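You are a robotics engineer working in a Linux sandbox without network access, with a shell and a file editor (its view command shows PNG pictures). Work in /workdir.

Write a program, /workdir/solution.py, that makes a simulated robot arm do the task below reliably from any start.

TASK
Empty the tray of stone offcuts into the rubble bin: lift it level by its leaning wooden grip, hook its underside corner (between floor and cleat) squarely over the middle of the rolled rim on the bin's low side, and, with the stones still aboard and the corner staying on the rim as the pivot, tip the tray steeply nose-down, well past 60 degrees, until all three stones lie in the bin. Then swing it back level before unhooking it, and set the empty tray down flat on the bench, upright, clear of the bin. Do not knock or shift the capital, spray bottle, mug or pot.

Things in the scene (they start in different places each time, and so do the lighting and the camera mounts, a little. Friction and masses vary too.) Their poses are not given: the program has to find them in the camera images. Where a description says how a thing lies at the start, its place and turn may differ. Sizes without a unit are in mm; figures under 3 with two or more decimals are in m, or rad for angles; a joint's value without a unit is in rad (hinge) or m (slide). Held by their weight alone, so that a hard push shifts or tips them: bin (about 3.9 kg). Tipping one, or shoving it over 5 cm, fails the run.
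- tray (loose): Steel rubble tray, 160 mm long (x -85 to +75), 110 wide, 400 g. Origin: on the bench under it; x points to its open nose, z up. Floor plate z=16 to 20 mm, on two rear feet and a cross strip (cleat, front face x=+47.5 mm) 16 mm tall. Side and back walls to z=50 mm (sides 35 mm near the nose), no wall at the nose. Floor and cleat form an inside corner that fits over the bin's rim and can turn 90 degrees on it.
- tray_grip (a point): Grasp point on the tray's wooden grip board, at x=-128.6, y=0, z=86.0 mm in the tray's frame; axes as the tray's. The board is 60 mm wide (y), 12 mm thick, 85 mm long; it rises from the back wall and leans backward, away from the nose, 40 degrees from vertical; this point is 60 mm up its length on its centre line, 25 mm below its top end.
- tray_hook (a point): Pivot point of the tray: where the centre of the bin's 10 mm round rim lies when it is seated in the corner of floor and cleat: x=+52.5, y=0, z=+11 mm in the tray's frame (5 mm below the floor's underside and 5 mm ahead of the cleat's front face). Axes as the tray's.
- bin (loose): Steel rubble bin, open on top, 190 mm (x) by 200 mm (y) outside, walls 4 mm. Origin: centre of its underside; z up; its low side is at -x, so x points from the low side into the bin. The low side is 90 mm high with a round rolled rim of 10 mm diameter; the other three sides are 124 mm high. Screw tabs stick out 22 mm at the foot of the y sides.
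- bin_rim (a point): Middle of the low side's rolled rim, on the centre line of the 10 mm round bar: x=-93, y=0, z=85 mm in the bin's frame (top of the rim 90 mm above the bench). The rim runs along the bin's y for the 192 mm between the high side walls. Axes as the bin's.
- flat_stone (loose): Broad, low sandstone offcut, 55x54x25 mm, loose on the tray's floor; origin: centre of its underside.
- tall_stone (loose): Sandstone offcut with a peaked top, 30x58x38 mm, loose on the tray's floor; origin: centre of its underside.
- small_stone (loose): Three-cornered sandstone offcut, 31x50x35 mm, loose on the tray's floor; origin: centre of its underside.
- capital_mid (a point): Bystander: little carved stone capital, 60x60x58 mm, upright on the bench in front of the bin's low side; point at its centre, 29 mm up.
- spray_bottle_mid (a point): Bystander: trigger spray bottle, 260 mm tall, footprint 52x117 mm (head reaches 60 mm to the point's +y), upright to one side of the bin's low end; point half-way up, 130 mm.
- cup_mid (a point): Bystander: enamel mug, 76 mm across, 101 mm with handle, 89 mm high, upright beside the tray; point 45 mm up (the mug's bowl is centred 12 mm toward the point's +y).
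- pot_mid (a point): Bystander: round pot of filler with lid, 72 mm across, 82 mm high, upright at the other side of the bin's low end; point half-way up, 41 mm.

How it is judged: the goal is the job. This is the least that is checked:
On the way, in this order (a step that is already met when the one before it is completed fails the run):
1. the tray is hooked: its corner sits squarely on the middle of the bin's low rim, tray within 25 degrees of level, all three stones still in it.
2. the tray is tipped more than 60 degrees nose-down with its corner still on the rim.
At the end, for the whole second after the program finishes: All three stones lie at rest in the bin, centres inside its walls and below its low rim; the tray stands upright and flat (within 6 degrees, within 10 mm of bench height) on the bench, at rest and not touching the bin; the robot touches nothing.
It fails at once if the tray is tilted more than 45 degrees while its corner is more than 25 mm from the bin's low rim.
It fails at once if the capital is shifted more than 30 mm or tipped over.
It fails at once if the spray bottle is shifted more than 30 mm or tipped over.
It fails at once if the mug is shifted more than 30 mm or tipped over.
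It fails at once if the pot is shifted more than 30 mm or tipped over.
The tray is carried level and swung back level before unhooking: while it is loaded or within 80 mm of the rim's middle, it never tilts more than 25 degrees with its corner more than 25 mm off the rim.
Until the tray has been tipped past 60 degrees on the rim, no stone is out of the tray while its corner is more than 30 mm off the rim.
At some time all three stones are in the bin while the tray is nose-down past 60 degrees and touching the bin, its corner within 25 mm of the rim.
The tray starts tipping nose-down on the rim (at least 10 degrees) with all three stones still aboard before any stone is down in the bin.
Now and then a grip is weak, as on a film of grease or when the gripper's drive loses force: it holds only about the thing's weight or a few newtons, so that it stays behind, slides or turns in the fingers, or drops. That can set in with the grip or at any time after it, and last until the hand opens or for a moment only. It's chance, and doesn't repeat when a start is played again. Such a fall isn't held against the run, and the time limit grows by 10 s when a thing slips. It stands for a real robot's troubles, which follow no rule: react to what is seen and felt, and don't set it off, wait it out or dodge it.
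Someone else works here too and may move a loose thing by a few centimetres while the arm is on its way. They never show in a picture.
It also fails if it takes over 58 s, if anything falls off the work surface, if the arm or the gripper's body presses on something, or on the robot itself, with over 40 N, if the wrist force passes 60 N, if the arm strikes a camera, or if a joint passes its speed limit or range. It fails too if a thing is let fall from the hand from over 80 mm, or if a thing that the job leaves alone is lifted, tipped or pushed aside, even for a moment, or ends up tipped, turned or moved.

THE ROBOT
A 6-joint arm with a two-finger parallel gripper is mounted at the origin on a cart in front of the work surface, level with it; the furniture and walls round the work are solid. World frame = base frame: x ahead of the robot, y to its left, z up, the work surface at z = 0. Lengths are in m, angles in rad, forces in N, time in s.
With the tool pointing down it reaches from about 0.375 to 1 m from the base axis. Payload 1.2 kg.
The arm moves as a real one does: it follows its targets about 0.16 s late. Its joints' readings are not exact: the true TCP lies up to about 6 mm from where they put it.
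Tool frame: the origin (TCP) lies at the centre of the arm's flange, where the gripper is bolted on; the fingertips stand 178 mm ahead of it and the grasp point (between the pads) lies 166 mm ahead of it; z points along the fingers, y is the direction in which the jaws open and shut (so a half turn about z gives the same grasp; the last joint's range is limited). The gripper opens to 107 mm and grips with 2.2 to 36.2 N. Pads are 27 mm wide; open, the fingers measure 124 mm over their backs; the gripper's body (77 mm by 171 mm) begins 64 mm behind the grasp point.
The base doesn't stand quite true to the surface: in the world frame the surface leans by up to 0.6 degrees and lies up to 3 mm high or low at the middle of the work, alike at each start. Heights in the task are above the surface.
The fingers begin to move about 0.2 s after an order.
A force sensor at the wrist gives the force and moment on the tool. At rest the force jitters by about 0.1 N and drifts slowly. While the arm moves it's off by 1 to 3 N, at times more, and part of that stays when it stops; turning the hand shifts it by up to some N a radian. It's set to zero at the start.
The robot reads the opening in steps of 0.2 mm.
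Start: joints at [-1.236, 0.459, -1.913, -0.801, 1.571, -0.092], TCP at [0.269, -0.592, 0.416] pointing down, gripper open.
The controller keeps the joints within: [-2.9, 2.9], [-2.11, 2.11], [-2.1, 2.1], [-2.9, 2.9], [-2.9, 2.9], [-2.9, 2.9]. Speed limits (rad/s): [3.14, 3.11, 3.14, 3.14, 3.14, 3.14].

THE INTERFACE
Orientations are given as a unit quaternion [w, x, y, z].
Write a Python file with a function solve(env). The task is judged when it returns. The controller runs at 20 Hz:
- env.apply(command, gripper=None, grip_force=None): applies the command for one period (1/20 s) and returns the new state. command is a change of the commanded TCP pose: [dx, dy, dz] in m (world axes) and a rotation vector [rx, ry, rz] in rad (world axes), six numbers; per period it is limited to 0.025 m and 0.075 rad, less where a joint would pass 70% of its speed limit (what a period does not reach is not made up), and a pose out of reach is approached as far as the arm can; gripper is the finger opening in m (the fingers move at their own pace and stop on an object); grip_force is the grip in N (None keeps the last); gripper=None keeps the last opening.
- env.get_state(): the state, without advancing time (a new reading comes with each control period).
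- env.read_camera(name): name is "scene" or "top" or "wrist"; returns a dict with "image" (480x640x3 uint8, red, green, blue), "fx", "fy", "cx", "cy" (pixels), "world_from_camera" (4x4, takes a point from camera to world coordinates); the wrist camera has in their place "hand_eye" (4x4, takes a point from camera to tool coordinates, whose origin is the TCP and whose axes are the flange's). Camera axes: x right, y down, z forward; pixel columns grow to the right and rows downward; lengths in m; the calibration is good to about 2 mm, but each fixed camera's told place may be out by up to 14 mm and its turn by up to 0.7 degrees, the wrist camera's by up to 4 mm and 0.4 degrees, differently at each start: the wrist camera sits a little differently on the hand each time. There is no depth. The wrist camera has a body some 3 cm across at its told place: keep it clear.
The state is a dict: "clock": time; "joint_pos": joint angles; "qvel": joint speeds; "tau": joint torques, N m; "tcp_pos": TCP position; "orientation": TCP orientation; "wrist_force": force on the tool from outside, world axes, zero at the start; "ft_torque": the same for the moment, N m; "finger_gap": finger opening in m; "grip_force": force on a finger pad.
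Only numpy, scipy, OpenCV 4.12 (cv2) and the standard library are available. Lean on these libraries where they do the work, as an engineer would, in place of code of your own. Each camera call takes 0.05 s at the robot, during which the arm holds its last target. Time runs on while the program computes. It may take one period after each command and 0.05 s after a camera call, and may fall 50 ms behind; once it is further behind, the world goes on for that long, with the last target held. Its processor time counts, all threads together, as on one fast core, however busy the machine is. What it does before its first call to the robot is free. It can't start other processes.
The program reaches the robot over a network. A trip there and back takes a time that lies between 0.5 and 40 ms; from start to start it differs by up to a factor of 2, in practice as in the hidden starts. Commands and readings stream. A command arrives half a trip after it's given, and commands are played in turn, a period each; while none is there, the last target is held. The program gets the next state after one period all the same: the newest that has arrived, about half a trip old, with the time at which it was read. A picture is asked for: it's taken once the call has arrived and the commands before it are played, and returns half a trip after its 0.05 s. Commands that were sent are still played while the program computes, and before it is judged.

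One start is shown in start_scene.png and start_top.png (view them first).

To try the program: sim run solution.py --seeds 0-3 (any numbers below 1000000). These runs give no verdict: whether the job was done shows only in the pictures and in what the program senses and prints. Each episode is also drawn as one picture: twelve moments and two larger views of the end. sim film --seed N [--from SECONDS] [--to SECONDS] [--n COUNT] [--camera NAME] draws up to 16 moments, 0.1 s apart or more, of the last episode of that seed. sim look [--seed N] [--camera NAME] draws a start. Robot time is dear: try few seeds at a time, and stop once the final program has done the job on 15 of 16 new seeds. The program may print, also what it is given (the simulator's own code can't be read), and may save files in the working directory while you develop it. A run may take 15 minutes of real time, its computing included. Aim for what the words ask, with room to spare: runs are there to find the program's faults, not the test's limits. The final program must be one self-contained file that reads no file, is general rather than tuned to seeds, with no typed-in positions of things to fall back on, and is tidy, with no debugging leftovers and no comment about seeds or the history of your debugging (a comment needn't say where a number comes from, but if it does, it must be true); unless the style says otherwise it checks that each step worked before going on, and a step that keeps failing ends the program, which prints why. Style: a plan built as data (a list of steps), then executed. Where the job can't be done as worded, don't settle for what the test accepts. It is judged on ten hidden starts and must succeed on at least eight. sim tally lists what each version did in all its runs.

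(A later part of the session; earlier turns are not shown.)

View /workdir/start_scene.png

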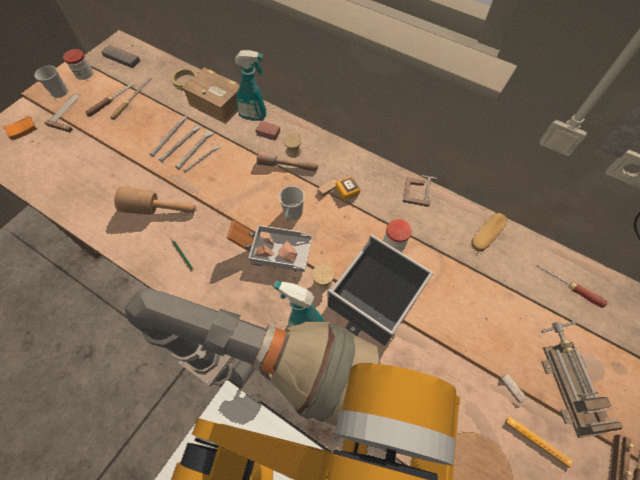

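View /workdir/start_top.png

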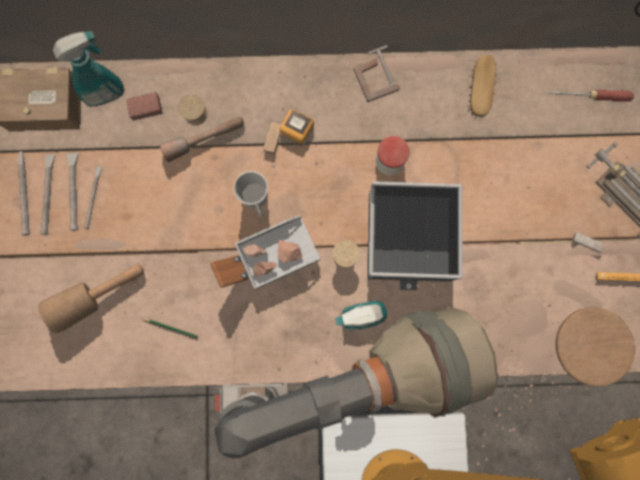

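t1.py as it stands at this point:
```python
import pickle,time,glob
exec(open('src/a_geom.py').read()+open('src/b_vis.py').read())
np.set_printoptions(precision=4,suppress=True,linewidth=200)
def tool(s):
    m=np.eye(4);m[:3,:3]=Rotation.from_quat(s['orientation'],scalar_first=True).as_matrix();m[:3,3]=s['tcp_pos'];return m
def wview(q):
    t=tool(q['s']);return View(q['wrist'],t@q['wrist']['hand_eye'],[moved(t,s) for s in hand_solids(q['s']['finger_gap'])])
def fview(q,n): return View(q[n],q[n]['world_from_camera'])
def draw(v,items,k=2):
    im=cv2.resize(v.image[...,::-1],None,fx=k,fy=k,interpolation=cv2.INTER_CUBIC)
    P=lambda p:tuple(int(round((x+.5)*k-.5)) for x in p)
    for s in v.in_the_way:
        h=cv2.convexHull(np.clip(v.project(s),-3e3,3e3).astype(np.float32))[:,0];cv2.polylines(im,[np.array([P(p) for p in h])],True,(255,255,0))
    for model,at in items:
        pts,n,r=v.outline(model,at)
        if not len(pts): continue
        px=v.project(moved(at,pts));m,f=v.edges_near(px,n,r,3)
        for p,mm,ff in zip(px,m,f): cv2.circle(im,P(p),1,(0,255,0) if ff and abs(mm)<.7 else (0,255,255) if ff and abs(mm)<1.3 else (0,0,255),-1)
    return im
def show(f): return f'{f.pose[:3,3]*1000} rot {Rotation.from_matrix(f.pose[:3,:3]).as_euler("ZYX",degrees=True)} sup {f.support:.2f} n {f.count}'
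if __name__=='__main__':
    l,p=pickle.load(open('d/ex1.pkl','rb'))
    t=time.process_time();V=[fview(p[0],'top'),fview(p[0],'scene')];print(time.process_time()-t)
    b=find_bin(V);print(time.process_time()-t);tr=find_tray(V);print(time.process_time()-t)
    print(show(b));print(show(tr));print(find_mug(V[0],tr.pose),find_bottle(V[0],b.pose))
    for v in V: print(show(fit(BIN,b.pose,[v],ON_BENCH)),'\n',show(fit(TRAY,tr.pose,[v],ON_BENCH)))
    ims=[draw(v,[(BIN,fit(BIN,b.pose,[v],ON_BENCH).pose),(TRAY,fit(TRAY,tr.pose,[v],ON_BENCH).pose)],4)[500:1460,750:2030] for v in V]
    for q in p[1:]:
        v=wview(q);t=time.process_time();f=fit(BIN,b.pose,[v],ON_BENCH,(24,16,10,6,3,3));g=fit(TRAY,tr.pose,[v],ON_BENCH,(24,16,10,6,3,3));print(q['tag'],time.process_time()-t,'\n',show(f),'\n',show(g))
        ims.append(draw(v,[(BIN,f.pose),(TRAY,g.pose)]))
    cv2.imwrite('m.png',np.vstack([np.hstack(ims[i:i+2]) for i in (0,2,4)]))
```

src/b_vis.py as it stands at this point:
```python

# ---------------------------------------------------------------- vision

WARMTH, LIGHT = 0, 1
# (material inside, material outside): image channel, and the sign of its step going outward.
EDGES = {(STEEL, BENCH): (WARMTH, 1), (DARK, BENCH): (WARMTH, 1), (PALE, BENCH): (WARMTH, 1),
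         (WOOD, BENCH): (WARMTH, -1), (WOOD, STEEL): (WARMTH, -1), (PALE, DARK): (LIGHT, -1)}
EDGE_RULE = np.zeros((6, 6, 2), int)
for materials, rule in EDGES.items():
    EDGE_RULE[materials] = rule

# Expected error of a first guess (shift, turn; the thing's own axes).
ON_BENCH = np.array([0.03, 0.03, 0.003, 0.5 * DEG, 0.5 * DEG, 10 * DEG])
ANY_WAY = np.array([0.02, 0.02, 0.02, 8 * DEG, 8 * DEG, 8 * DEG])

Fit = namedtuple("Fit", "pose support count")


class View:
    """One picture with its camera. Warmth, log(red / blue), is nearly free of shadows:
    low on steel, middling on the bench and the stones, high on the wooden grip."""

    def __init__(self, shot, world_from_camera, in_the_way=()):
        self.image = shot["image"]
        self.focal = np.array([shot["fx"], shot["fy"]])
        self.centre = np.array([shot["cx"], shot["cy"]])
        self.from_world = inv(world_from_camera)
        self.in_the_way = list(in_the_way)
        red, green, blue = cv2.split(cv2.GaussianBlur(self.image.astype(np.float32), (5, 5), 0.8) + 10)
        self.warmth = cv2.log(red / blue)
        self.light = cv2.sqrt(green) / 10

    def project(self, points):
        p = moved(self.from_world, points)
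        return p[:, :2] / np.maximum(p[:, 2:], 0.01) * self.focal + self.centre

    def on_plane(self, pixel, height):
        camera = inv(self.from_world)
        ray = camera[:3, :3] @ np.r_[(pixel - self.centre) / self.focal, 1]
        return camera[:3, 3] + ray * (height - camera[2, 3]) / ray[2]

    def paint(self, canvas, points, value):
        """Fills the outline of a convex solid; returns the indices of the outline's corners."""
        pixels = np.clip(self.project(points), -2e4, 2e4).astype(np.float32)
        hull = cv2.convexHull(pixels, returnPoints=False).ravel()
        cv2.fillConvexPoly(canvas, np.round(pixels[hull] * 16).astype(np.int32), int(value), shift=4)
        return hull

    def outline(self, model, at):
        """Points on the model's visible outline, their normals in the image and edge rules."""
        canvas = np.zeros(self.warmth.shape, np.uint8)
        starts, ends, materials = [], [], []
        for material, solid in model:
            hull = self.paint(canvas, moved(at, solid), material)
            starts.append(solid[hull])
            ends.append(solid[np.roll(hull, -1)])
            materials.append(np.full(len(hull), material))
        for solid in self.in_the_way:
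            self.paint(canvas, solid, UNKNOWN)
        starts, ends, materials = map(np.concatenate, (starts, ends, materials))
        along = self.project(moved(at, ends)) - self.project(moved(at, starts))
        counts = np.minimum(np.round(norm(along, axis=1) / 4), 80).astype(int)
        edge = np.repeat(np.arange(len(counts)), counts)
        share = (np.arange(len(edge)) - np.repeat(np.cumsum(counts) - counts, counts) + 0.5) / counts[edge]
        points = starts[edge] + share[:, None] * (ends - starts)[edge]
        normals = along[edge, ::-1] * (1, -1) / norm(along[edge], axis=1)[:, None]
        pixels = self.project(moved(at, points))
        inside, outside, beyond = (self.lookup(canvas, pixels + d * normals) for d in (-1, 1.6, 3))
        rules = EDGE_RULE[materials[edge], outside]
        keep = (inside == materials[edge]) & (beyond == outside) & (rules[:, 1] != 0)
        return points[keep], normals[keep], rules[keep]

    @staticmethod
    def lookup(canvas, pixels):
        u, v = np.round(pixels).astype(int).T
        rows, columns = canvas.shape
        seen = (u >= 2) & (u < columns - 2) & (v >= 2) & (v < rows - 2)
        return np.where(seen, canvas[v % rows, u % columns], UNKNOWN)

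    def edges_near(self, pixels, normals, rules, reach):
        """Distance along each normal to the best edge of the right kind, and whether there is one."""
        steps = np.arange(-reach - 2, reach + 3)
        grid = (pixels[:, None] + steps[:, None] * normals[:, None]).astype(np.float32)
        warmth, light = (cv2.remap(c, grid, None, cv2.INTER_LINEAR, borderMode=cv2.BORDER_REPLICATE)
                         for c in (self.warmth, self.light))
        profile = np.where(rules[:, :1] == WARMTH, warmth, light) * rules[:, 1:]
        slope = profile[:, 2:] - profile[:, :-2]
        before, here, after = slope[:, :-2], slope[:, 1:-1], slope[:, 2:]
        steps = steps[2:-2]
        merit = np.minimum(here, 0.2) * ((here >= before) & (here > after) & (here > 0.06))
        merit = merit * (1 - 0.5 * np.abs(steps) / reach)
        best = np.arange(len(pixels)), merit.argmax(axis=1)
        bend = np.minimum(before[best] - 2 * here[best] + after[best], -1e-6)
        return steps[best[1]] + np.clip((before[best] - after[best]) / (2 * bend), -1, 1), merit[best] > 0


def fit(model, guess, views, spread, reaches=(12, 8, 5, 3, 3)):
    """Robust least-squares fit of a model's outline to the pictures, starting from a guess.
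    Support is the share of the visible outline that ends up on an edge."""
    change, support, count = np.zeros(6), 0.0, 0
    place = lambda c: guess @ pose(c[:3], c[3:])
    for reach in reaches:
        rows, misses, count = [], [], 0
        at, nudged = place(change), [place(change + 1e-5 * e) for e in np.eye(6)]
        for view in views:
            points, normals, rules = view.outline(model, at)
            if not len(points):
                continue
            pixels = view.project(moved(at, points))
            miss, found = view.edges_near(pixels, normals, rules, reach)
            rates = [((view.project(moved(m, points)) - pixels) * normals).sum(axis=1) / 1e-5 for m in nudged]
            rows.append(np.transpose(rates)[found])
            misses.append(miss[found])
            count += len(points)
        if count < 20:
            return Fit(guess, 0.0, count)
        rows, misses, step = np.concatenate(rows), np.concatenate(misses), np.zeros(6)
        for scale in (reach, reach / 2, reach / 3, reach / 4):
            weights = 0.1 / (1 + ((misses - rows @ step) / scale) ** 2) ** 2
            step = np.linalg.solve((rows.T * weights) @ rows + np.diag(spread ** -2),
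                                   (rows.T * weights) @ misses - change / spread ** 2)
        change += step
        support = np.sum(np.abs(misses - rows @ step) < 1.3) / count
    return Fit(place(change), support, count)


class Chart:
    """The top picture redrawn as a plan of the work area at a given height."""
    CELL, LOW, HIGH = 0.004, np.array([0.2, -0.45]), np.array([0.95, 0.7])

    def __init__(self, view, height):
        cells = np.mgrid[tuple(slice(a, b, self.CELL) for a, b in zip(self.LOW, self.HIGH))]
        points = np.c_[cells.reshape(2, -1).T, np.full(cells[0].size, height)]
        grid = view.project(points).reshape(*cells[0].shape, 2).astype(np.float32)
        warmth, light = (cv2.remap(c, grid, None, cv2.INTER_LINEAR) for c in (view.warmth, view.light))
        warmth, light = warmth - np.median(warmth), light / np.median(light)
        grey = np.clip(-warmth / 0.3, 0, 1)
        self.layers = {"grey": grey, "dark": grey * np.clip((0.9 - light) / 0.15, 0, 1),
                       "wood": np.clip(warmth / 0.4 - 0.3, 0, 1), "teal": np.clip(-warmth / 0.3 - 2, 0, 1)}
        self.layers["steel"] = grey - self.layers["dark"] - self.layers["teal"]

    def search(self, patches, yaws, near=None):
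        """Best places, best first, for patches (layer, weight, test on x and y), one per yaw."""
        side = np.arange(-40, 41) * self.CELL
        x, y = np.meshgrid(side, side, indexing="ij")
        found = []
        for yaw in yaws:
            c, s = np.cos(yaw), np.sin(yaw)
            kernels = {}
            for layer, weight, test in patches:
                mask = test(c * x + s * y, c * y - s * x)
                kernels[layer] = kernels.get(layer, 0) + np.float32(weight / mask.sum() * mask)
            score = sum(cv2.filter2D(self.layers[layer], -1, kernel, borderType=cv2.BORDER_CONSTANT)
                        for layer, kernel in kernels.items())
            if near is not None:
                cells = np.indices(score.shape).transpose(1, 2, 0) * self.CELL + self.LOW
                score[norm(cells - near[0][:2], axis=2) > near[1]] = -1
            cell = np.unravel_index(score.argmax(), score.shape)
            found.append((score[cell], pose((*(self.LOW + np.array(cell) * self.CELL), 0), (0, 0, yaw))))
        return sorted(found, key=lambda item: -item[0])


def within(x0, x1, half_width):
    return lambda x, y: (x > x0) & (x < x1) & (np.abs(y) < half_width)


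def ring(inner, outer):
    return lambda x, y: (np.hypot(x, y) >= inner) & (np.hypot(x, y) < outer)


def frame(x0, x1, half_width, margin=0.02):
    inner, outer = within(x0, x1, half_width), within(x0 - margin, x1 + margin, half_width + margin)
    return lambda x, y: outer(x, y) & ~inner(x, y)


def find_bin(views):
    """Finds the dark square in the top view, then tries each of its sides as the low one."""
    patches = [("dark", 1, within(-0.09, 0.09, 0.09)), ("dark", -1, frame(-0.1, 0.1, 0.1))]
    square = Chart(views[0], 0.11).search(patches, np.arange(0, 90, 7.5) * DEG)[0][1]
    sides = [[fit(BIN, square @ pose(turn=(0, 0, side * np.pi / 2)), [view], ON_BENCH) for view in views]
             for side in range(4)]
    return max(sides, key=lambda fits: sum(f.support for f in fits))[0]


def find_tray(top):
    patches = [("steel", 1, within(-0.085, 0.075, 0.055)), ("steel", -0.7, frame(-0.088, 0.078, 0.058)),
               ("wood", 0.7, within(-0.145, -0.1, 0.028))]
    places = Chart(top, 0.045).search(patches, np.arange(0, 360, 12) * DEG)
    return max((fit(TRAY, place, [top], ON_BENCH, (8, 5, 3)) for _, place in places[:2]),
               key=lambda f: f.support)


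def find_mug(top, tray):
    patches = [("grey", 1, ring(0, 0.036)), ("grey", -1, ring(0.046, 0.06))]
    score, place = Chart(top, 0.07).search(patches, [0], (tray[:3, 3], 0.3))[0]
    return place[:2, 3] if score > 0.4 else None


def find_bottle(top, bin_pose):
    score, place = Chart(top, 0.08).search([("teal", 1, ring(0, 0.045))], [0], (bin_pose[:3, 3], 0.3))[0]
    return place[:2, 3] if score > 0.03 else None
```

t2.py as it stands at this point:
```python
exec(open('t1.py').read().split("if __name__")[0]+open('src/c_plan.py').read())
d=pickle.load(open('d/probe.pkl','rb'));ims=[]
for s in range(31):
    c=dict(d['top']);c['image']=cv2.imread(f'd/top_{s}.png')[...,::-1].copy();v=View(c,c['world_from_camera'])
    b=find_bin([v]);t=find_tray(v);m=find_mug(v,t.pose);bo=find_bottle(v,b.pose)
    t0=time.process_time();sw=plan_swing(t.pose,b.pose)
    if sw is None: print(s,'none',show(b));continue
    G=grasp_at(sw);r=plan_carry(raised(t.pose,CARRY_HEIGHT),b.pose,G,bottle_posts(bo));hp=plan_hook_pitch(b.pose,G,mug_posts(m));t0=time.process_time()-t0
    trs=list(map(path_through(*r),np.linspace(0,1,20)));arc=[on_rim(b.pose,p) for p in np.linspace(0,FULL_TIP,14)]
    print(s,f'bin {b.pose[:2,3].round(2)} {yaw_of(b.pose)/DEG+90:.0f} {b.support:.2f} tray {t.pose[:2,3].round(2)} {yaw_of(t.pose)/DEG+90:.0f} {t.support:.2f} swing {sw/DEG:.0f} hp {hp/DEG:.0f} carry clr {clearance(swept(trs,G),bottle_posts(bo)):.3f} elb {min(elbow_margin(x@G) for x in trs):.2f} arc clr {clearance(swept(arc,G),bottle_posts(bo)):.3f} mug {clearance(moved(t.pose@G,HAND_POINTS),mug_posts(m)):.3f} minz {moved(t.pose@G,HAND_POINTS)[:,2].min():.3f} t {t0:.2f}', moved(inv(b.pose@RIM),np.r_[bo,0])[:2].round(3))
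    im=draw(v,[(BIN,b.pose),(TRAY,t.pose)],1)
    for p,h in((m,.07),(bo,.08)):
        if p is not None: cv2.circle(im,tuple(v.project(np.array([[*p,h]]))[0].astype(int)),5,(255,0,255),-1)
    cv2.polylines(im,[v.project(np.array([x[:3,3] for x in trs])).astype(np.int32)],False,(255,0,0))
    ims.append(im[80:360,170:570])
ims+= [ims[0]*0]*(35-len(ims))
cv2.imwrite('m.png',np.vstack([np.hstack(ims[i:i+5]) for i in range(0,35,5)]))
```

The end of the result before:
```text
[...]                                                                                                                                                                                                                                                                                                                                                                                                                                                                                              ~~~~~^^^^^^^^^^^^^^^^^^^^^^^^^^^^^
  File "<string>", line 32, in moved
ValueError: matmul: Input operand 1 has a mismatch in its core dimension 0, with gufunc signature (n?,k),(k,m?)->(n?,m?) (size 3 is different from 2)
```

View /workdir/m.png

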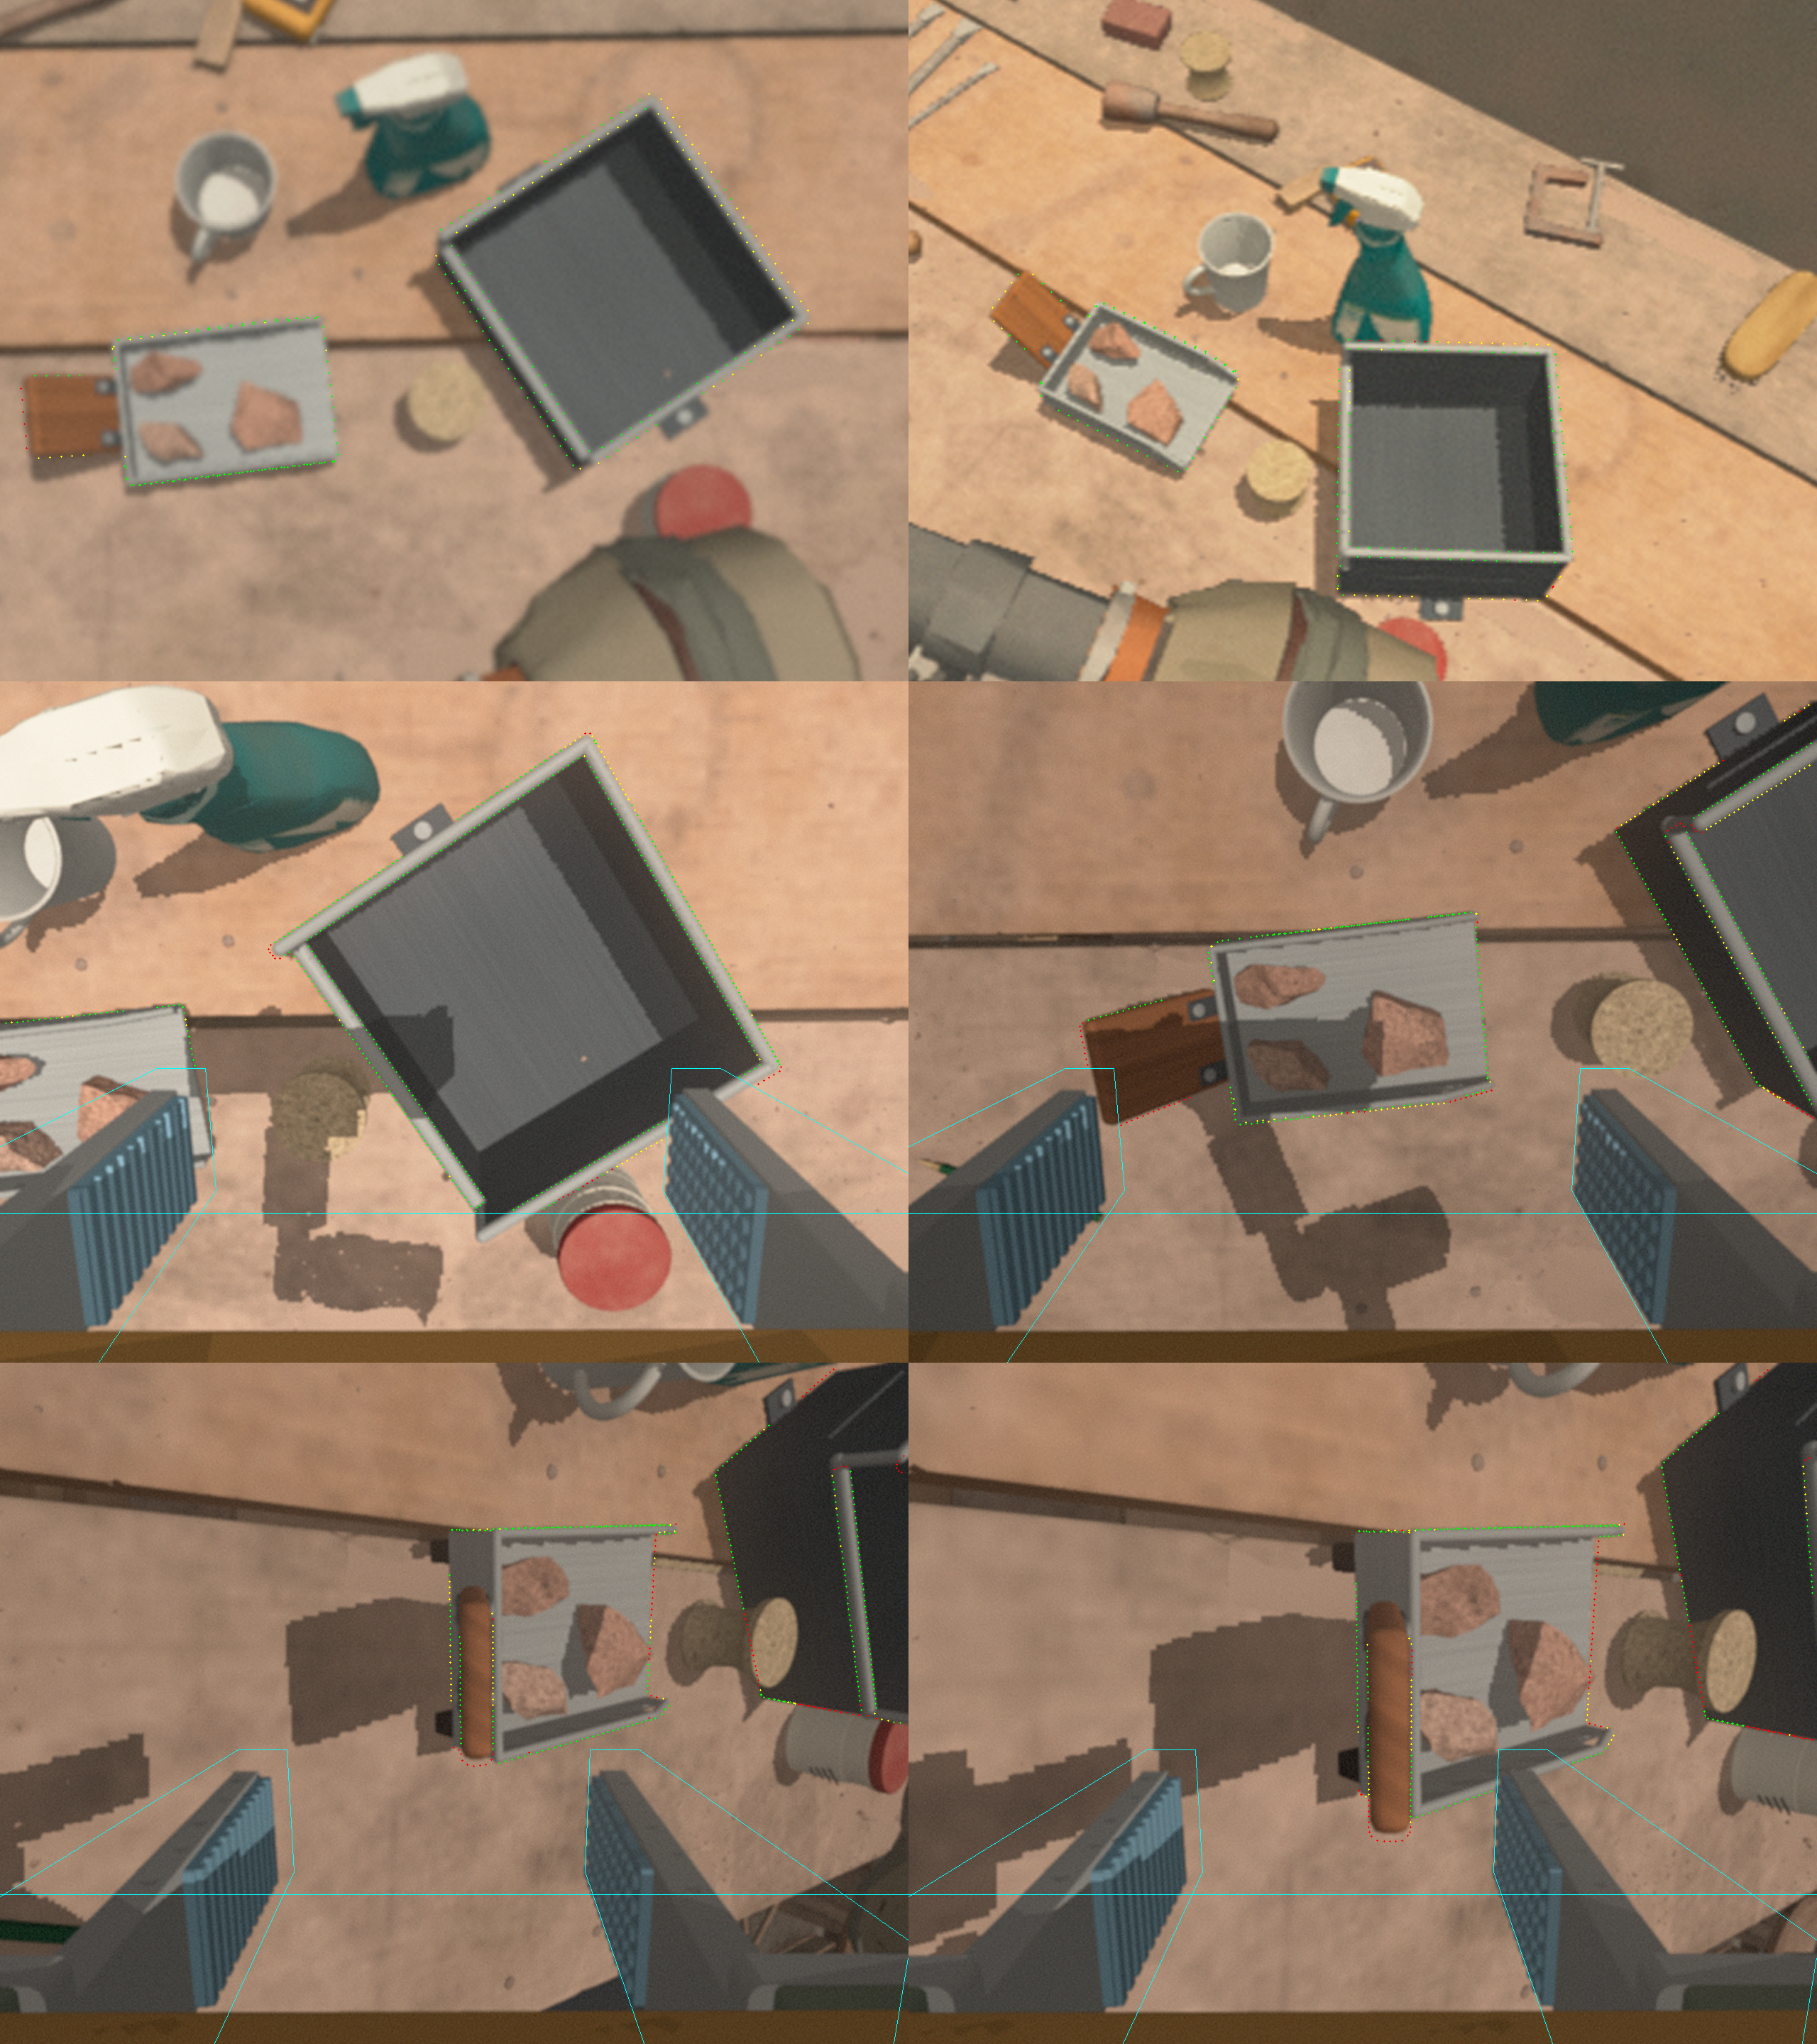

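```bash
cd /workdir; python3 - <<'E'
s=open('src/b_vis.py').read()
a=s.index("def find_bin");b=s.index("def find_tray")
s=s[:a]+'''def find_dark_square(top):
    patches = [("dark", 1, within(-0.09, 0.09, 0.09)), ("dark", -1, frame(-0.1, 0.1, 0.1))]
    return Chart(top, 0.11).search(patches, np.arange(0, 90, 7.5) * DEG)[0]


def find_bin(square, views):
    """Tries each side of the square as the low one; returns the best one's fit in each view."""
    sides = [[fit(BIN, square @ pose(turn=(0, 0, side * np.pi / 2)), [view], ON_BENCH, FROM_AFAR)
              for view in views] for side in range(4)]
    return max(sides, key=lambda fits: sum(f.support for f in fits))


'''+s[b:]
s=s.replace('Fit = namedtuple','FROM_AFAR, FROM_NEAR = (36, 24, 14, 8, 5, 3, 3), (12, 8, 5, 3, 3)  # search reach per round, pixels\n\nFit = namedtuple').replace("reaches=(12, 8, 5, 3, 3)","reaches=FROM_NEAR")
s=s.replace('''"teal": np.clip(-warmth / 0.3 - 2, 0, 1)}''','''"teal": np.clip((green - red) / (green + 10) * 5 - 0.7, 0, 1)}''')
s=s.replace('''        warmth, light = warmth - np''','''        red, green, _ = np.float32(cv2.split(cv2.remap(view.image, grid, None, cv2.INTER_LINEAR)))
        warmth, light = warmth - np''')
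open('src/b_vis.py','w').write(s)
s=open('t2.py').read()
s=s.replace("b=find_bin([v]);t=find_tray(v);","t=find_tray(v);sc,sq=find_dark_square(v);print(f'{sc:.2f}',end=' ');b=fit(BIN,sq@pose(turn=(0,0,-np.pi/2 if yaw_of(sq)<45*DEG else np.pi)),[v],ON_BENCH);").replace("moved(inv(b.pose@RIM),np.r_[bo,0])[:2].round(3)","None if bo is None else moved(inv(b.pose@RIM),np.r_[bo,0])[:2].round(3)")
open('t2.py','w').write(s)
E
python3 t2.py
```

View /workdir/m.png

```text
0.81 0 bin [ 0.54 -0.04] -3 0.59 tray [0.51 0.24] 23 0.95 swing 20 hp 1 carry clr 0.066 elb 0.36 arc clr 0.065 mug 0.117 minz 0.063 t 0.01 [-0.003 -0.18 ]
0.59 1 bin [ 0.56 -0.03] 32 1.00 tray [0.48 0.27] 6 1.00 swing 42 hp 1 carry clr 0.061 elb 0.16 arc clr 0.030 mug 0.108 minz 0.044 t 0.01 [0.035 0.173]
0.76 2 bin [ 0.62 -0.18] 7 0.52 tray [0.52 0.28] 1 0.95 swing 20 hp 1 carry clr 0.057 elb 0.30 arc clr 0.057 mug 0.097 minz 0.063 t 0.01 [-0.002  0.172]
0.70 3 bin [ 0.5  -0.22] 18 0.47 tray [0.53 0.23] -0 0.95 swing 52 hp 1 carry clr 0.056 elb 0.12 arc clr 0.011 mug 0.095 minz 0.034 t 0.02 [0.019 0.171]
0.69 4 bin [ 0.55 -0.07] -2 0.81 tray [0.41 0.29] 12 0.90 swing 20 hp 1 carry clr 0.062 elb 0.40 arc clr 0.062 mug 0.119 minz 0.063 t 0.01 [-0.013 -0.177]
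0.75 5 bin [0.51 0.03] 6 0.50 tray [0.42 0.32] -13 0.91 swing 25 hp 7 carry clr 0.051 elb 0.44 arc clr 0.044 mug 0.100 minz 0.059 t 0.01 [0.05  0.159]
0.46 6 bin [ 0.54 -0.09] -5 0.57 tray [0.47 0.38] 17 0.95 swing 20 hp 1 carry clr 0.076 elb 0.44 arc clr 0.074 mug 0.135 minz 0.063 t 0.01 [ 0.037 -0.189]
0.70 7 bin [ 0.59 -0.04] 3 0.89 tray [0.45 0.26] 16 0.92 swing 20 hp 1 carry clr 0.053 elb 0.39 arc clr 0.053 mug 0.110 minz 0.063 t 0.01 [0.018 0.167]
0.79 8 bin [ 0.63 -0.05] 26 0.61 tray [0.5  0.26] 5 0.93 swing 28 hp 1 carry clr 0.055 elb 0.19 arc clr 0.055 mug 0.094 minz 0.057 t 0.01 [-0.015  0.17 ]
0.78 9 bin [ 0.56 -0.11] 24 0.51 tray [0.5  0.28] 26 0.92 swing 42 hp 1 carry clr 0.055 elb 0.18 arc clr 0.031 mug 0.101 minz 0.044 t 0.01 [0.039 0.166]
0.55 10 bin [ 0.57 -0.09] 1 0.59 tray [0.48 0.25] 25 0.95 swing 20 hp 1 carry clr 0.037 elb 0.30 arc clr 0.037 mug 0.119 minz 0.063 t 0.01 [0.002 0.151]
0.81 11 bin [ 0.49 -0.09] -6 0.70 tray [0.43 0.3 ] -8 0.81 swing 28 hp 1 carry clr 0.082 elb 0.42 arc clr 0.083 mug 0.125 minz 0.057 t 0.01 [-0.027 -0.198]
0.57 12 bin [ 0.51 -0.02] -1 0.51 tray [0.47 0.25] -9 0.94 swing 25 hp 1 carry clr 0.062 elb 0.47 arc clr 0.054 mug 0.091 minz 0.059 t 0.01 [0.056 0.169]
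0.49 13 bin [ 0.69 -0.01] 5 0.88 tray [0.46 0.29] -12 0.96 swing 20 hp 1 carry clr 0.071 elb 0.69 arc clr 0.072 mug 0.267 minz 0.063 t 0.01 [-0.007 -0.187]
0.82 14 bin [ 0.55 -0.1 ] 29 0.83 tray [0.47 0.26] 19 0.95 swing 48 hp 1 carry clr 0.043 elb 0.14 arc clr 0.014 mug 0.091 minz 0.039 t 0.01 [-0.022  0.158]
0.41 15 bin [0.53 0.03] -4 0.99 tray [0.39 0.25] 4 0.98 swing 22 hp 10 carry clr 0.050 elb 0.37 arc clr 0.038 mug 0.102 minz 0.061 t 0.01 [0.068 0.15 ]
0.76 16 bin [ 0.54 -0.09] 7 0.60 tray [0.51 0.26] 39 0.95 swing 25 hp 1 carry clr 0.067 elb 0.26 arc clr 0.067 mug 0.114 minz 0.059 t 0.01 [0.003 0.182]
0.61 17 bin [ 0.59 -0.22] 9 0.96 tray [0.48 0.3 ] 18 0.97 swing 25 hp 1 carry clr 0.058 elb 0.20 arc clr 0.054 mug 0.103 minz 0.059 t 0.01 [0.04  0.169]
0.66 18 bin [ 0.59 -0.18] -3 0.52 tray [0.43 0.16] -5 0.92 swing 20 hp 1 carry clr 0.041 elb 0.30 arc clr 0.041 mug 0.129 minz 0.063 t 0.01 [-0.012  0.156]
0.61 19 bin [ 0.58 -0.12] -3 0.61 tray [0.45 0.28] 12 0.93 swing 20 hp 1 carry clr 0.059 elb 0.45 arc clr 0.058 mug 0.130 minz 0.063 t 0.01 [ 0.026 -0.173]
0.46 20 bin [ 0.53 -0.07] 15 0.55 tray [0.41 0.25] 25 0.95 swing 35 hp 1 carry clr 0.052 elb 0.25 arc clr 0.047 mug 0.106 minz 0.051 t 0.01 [0.017 0.167]
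0.60 21 bin [ 0.53 -0.05] -4 0.58 tray [0.46 0.34] 3 0.95 swing 20 hp 1 carry clr 0.052 elb 0.48 arc clr 0.052 mug 0.117 minz 0.063 t 0.01 [0.024 0.167]
0.71 22 bin [ 0.49 -0.05] -6 0.54 tray [0.4  0.22] -2 0.94 swing 28 hp 1 carry clr 0.032 elb 0.39 arc clr 0.061 mug 0.099 minz 0.057 t 0.01 [ 0.003 -0.176]
0.83 23 bin [ 0.55 -0.04] -4 0.59 tray [0.47 0.26] -12 0.92 swing 20 hp 10 carry clr 0.052 elb 0.53 arc clr 0.052 mug 0.136 minz 0.063 t 0.01 [-0.015  0.167]
0.79 24 bin [ 0.59 -0.15] 2 0.66 tray [0.55 0.28] 35 0.96 swing 20 hp 1 carry clr 0.060 elb 0.37 arc clr 0.056 mug 0.129 minz 0.063 t 0.01 [0.045 0.171]
0.64 25 bin [ 0.51 -0.12] 7 0.53 tray [0.45 0.18] -3 0.89 swing 32 hp 1 carry clr 0.054 elb 0.27 arc clr 0.051 mug 0.282 minz 0.053 t 0.01 [0.024 0.168]
0.47 26 bin [ 0.53 -0.09] -4 0.56 tray [0.54 0.34] 33 0.93 swing 20 hp 1 carry clr 0.094 elb 0.41 arc clr 0.094 mug 0.121 minz 0.063 t 0.01 [ 0.019 -0.208]
0.66 27 bin [0.52 0.01] 5 0.52 tray [0.53 0.3 ] -5 0.95 swing 22 hp 1 carry clr 0.048 elb 0.43 arc clr 0.047 mug 0.096 minz 0.061 t 0.01 [0.029 0.162]
0.61 28 bin [ 0.59 -0.01] -4 0.83 tray [0.44 0.27] 29 0.93 swing 22 hp 1 carry clr 0.062 elb 0.25 arc clr 0.055 mug 0.100 minz 0.061 t 0.01 [ 0.052 -0.17 ]
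0.59 29 bin [ 0.49 -0.08] 4 0.55 tray [0.54 0.3 ] 25 0.93 swing 32 hp 1 carry clr 0.057 elb 0.32 arc clr 0.045 mug 0.078 minz 0.053 t 0.01 [0.052 0.166]
0.76 30 bin [ 0.53 -0.05] 18 0.55 tray [0.43 0.25] 33 0.95 swing 35 hp 1 carry clr 0.054 elb 0.24 arc clr 0.040 mug 0.120 minz 0.051 t 0.01 [0.049 0.163]
```

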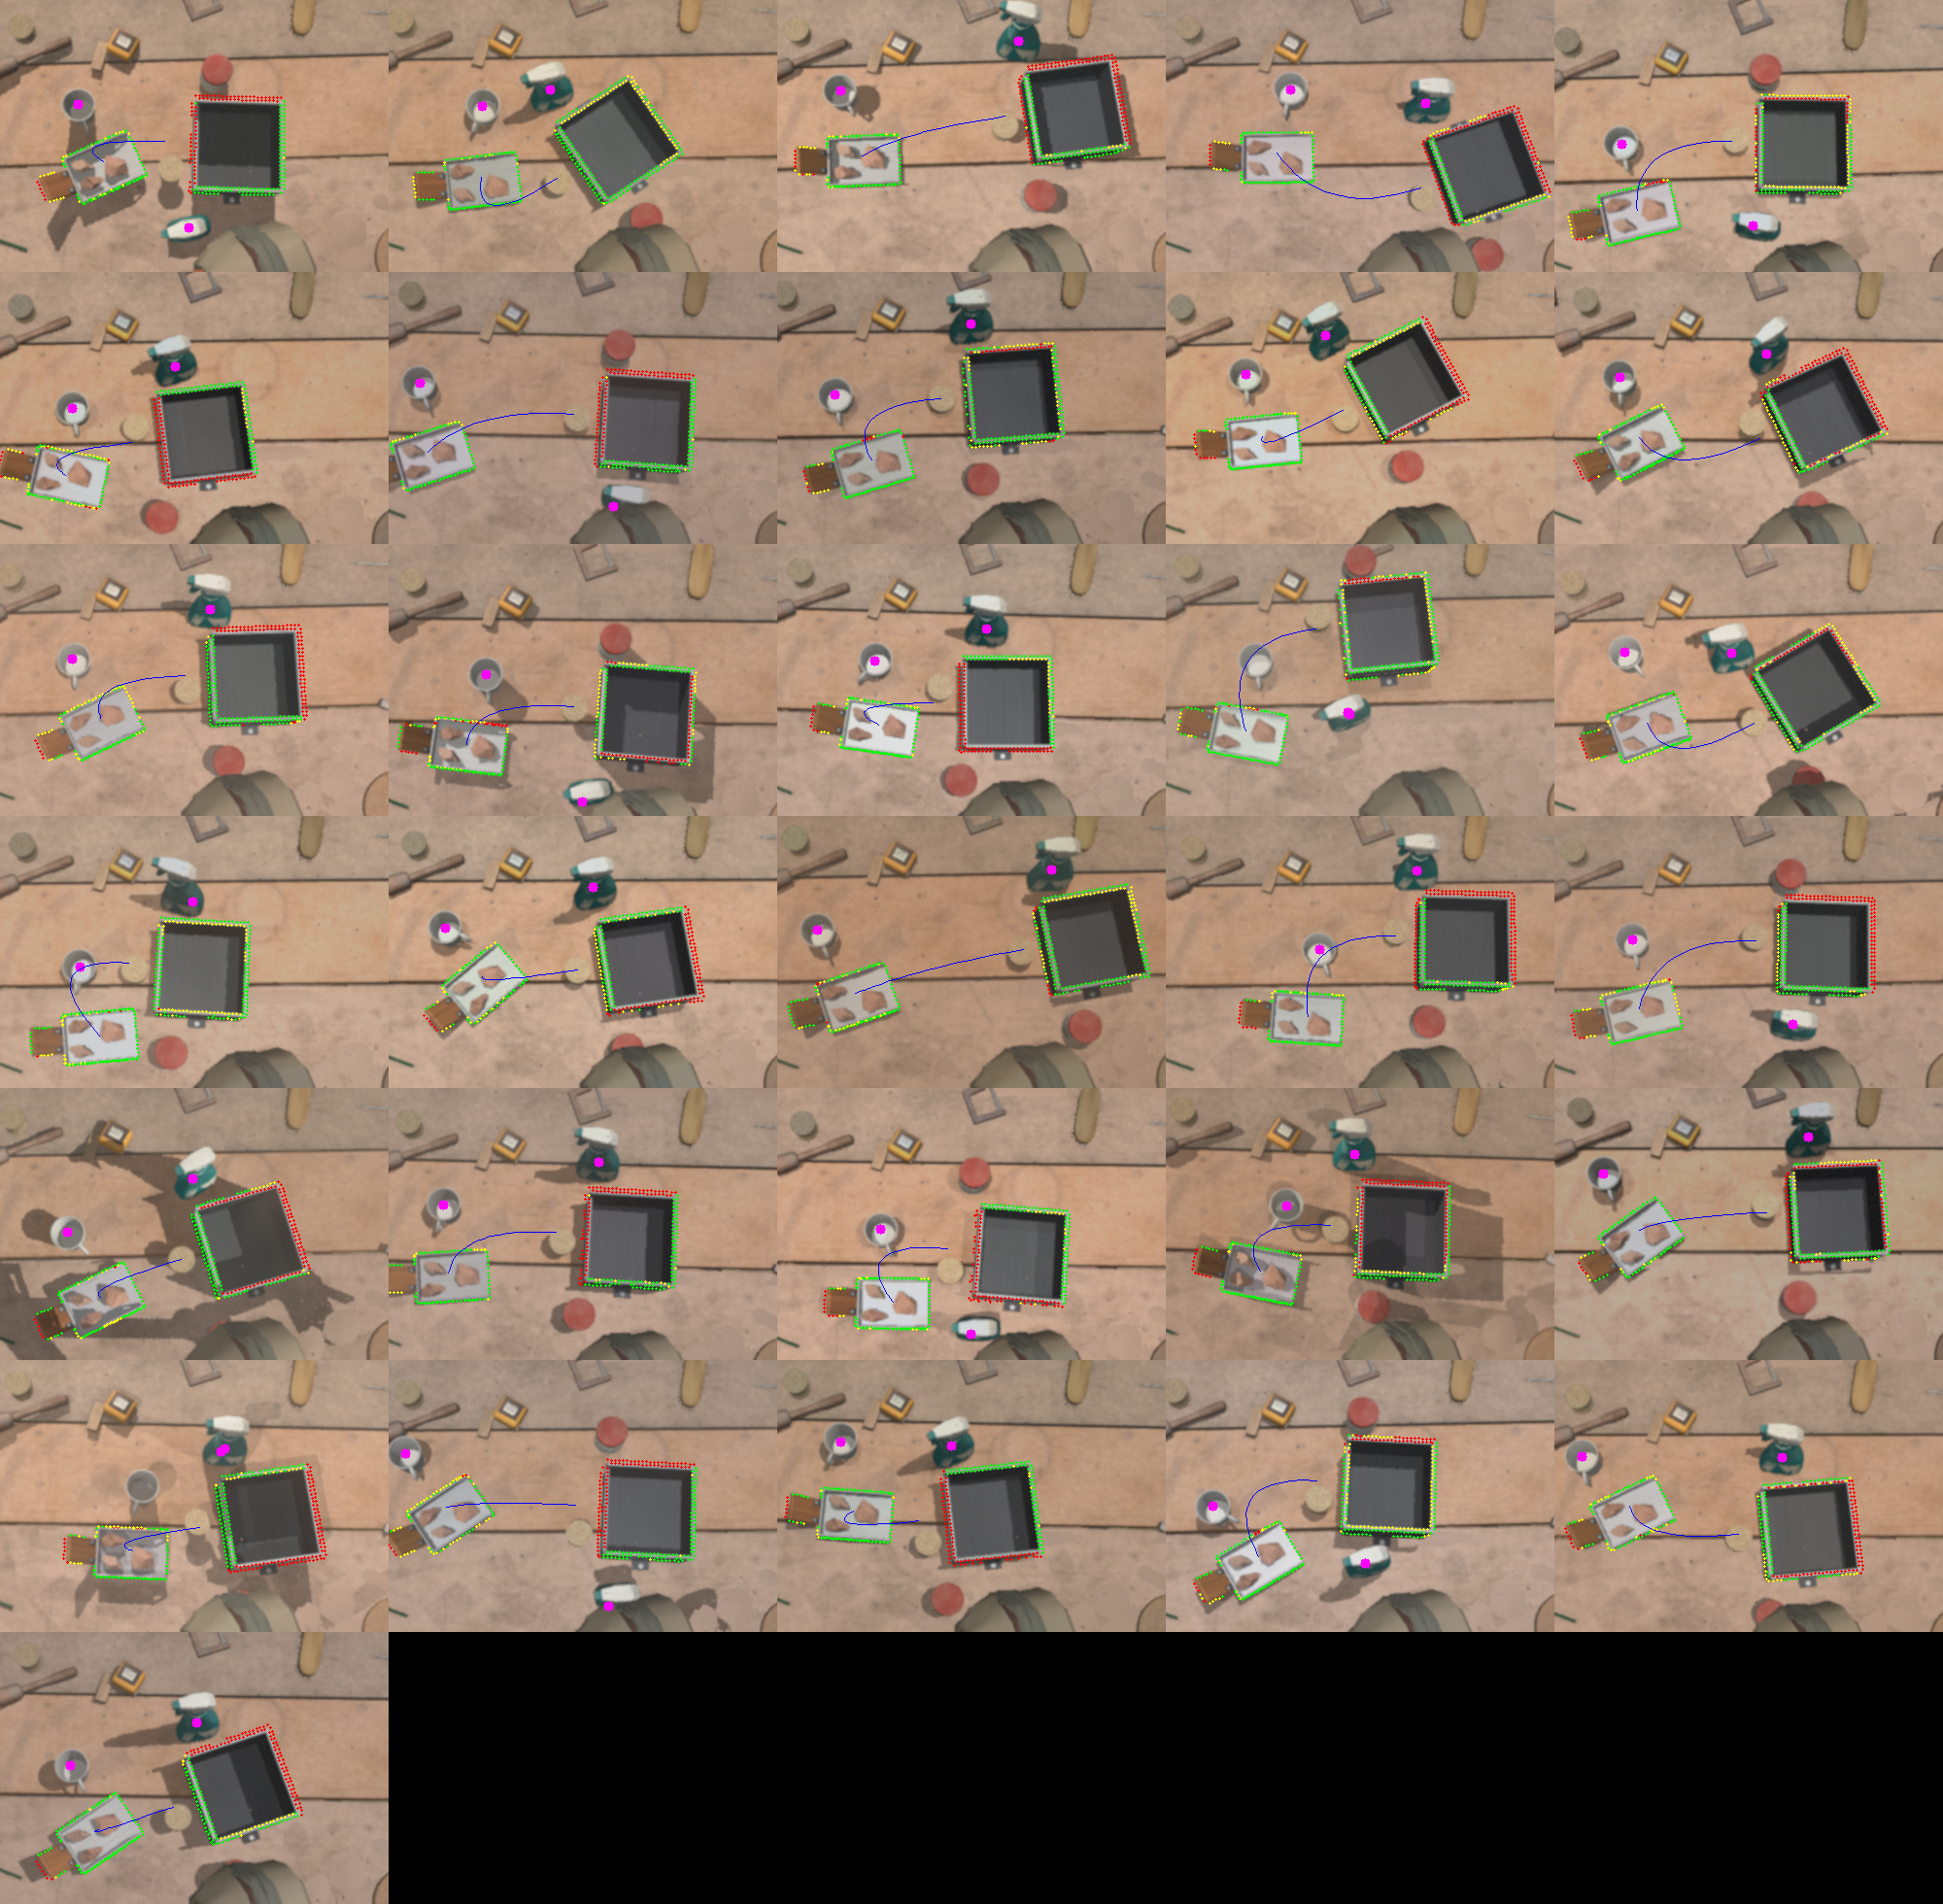

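```bash
cd /workdir; sed -i 's/patches = \[("grey", 1, ring(0, 0.036)), ("grey", -1, ring(0.046, 0.06))\]/patches = [("grey", 1, ring(0, 0.036)), ("teal", -2, ring(0, 0.05)), ("grey", -1, ring(0.046, 0.06))]/' src/b_vis.py
cat > ex2_body.py <<'E'
def tool_of(s):
    m=np.eye(4);m[:3,:3]=Rotation.from_quat(s['orientation'],scalar_first=True).as_matrix();m[:3,3]=s['tcp_pos'];return m
def show(f): return f'{f.pose[:3,3]*1000} rot {Rotation.from_matrix(f.pose[:3,:3]).as_euler("ZYX",degrees=True)} sup {f.support:.2f} n {f.count}'
def solve(env):
    import pickle
    np.set_printoptions(precision=2,suppress=True,linewidth=200)
    log=[];pics=[];tag=['']
    cur=[tool_of(env.get_state())]
    def to(M,**k):
        s=env.apply(difference(cur[0],M),**k);cur[0]=M;log.append(dict(s,tag=tag[0],cmd=M));return s
    def wait(n,**k):
        for i in range(n): s=to(cur[0],**k)
        return s
    def follow(name,path,dur,w=7,lin=False,**k):
        tag[0]=name
        for u in np.linspace(0,1,int(dur*20)+1)[1:]: to(path(u if lin else .5-.5*np.cos(np.pi*u)),**k)
        s=wait(w) if w else env.get_state()
        print(name,round(s['clock'],2),'err',difference(cur[0],tool_of(s))*1000,'q',s['joint_pos'],'F',s['wrist_force'],s['ft_torque'],s['finger_gap'],s['grip_force'])
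    def move(name,M,dur,**k): follow(name,path_through(cur[0],M),dur,**k)
    def snap(tag):
        q=dict(tag=tag,s=env.get_state(),**{n:env.read_camera(n) for n in ['wrist','top','scene']});pics.append(q)
        t=tool_of(q['s']);H=[moved(t,s) for s in hand_solids(q['s']['finger_gap'])]
        return [View(q['wrist'],t@q['wrist']['hand_eye'],H)]+[View(q[n],q[n]['world_from_camera']) for n in ('top','scene')]
    w,top,sc=snap('start')
    sq=find_dark_square(top)[1];tray=find_tray(top).pose
    c=sq[:3,3]
    V=pose(c+(0,0,.08),(-20*DEG,0,0))@pose((0.06,0,.52),(np.pi,0,0))
    follow('survey',path_through(cur[0],raised(cur[0],.25),V@pose((0,.2,0)),V),2.6)
    vs=snap('survey');fs=find_bin(sq,vs)
    for f in fs: print(show(f))
    B=fs[0].pose;bo=find_bottle(top,B)
    sw=plan_swing(tray,B);G=grasp_at(sw);print('swing',sw/DEG)
    pre=tray@G@pose((0,0,-.10))
    follow('pre',path_through(cur[0],raised(pre,.2),pre),2.2,gripper=.06)
    vs=snap('pre');f=fit(TRAY,tray,vs[:1],ON_BENCH,FROM_AFAR);print(show(f));tray=f.pose
    move('in',tray@G,1.2);vs=snap('in');print(show(fit(TRAY,tray,vs[:1],ON_BENCH)))
    tag[0]='close';s=wait(20,gripper=0,grip_force=36.2);print(s)
    def inhand(n):
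        vs=snap(n);t=tool_of(env.get_state());f=fit(TRAY,t@inv(G),vs[:1],ANY_WAY,FROM_AFAR[1:]);print(n,show(f),'\n   rel',show(f._replace(pose=inv(t@inv(G))@f.pose)));return inv(f.pose)@t
    inhand('closed')
    move('lift',raised(cur[0],.03),1);G2=inhand('lifted')
    move('lift2',raised(levelled(tray),CARRY_HEIGHT)@G2,1)
    r=plan_carry(raised(levelled(tray),CARRY_HEIGHT),B,G2,bottle_posts(bo));P=path_through(*r)
    follow('carry',lambda u:P(u)@G2,2.2);G2=inhand('hover')
    seat=on_rim(B,0)
    move('down',seat@pose((-.01,0,.008))@G2,.8)
    fw=seat[:3,0]
    def probe(name,d,L):
        tag[0]=name;F0=env.get_state()['wrist_force']
        for i in range(int(L/.0004)):
            s=to(pose(d*.0004)@cur[0])
            if (F0-s['wrist_force'])@d>3: break
        s=wait(8);print(name,i*.4,s['wrist_force']-F0)
    probe('probez',np.array([0,0,-1.]),.02);probe('probex',fw,.025)
    inhand('seated')
    piv=levelled(cur[0]@inv(G2)@HOOK);rel=inv(piv)@cur[0];print('pivot-rim',moved(inv(B@RIM),piv[:3,3])*1000)
    for a,b in [(0,40),(40,78),(78,0)]:
        follow(f'tip{b}',lambda u:piv@pose(turn=(0,(a+(b-a)*u)*DEG,0))@rel,abs(a-b)/22);inhand(f'tip{b}')
    move('unhook',r[-1]@G2,1);follow('back',lambda u:P(1-u)@G2,2)
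    move('lower',raised(tray,.008)@G2,1.2);probe('set',np.array([0,0,-1.]),.02)
    tag[0]='open';wait(12,gripper=.06);move('out',cur[0]@pose((0,0,-.1)),1);snap('end')
    pickle.dump((log,pics),open('d/ex2.pkl','wb'))
E
cat src/a_geom.py src/b_vis.py src/c_plan.py ex2_body.py > ex2.py; sim run ex2.py --seeds 1
```

```text
seed 1: stopped at 7.36 s: the force at the wrist passed 60 N (7.36 s, 0.27 s of it while the program computed)
  peaks (forces smoothed over 0.04 s; joint_speed as a share of its limit): {'wrist_N': 60.26, 'joint_speed': 0.32}
  printed:
    survey 3.3 err [-43.95 -86.58  -4.92  -0.13  -2.42  -0.3 ] q [ 0.04  0.16 -1.88 -0.46  1.22  0.04] F [ 0.68  2.8  -0.26] [ 0.24 -0.01  0.05] 0.106769 0.0
    [555.85 -42.77  -6.43] rot [-57.06   0.11  -0.51] sup 0.90 n 531
    [555.82 -25.02  -0.  ] rot [-57.87  -0.    -0.  ] sup 0.29 n 186
    [570.49 -42.64  -0.75] rot [-57.81   0.01   0.05] sup 0.95 n 185
    swing 45.0
    pre 6.13 err [-43.74 -85.98  -4.57   0.67  -2.22   1.  ] q [ 0.57  0.85 -1.39  0.33  1.48  0.81] F [ 1.55  2.74 -2.24] [ 0.4  -0.43  0.03] 0.059974 0.0
    [484.18 250.31   0.25] rot [-84.25   0.04  -0.24] sup 0.76 n 178
seed 1 drawn, picture: /workdir/pics/film_3_1.png
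1 run
```

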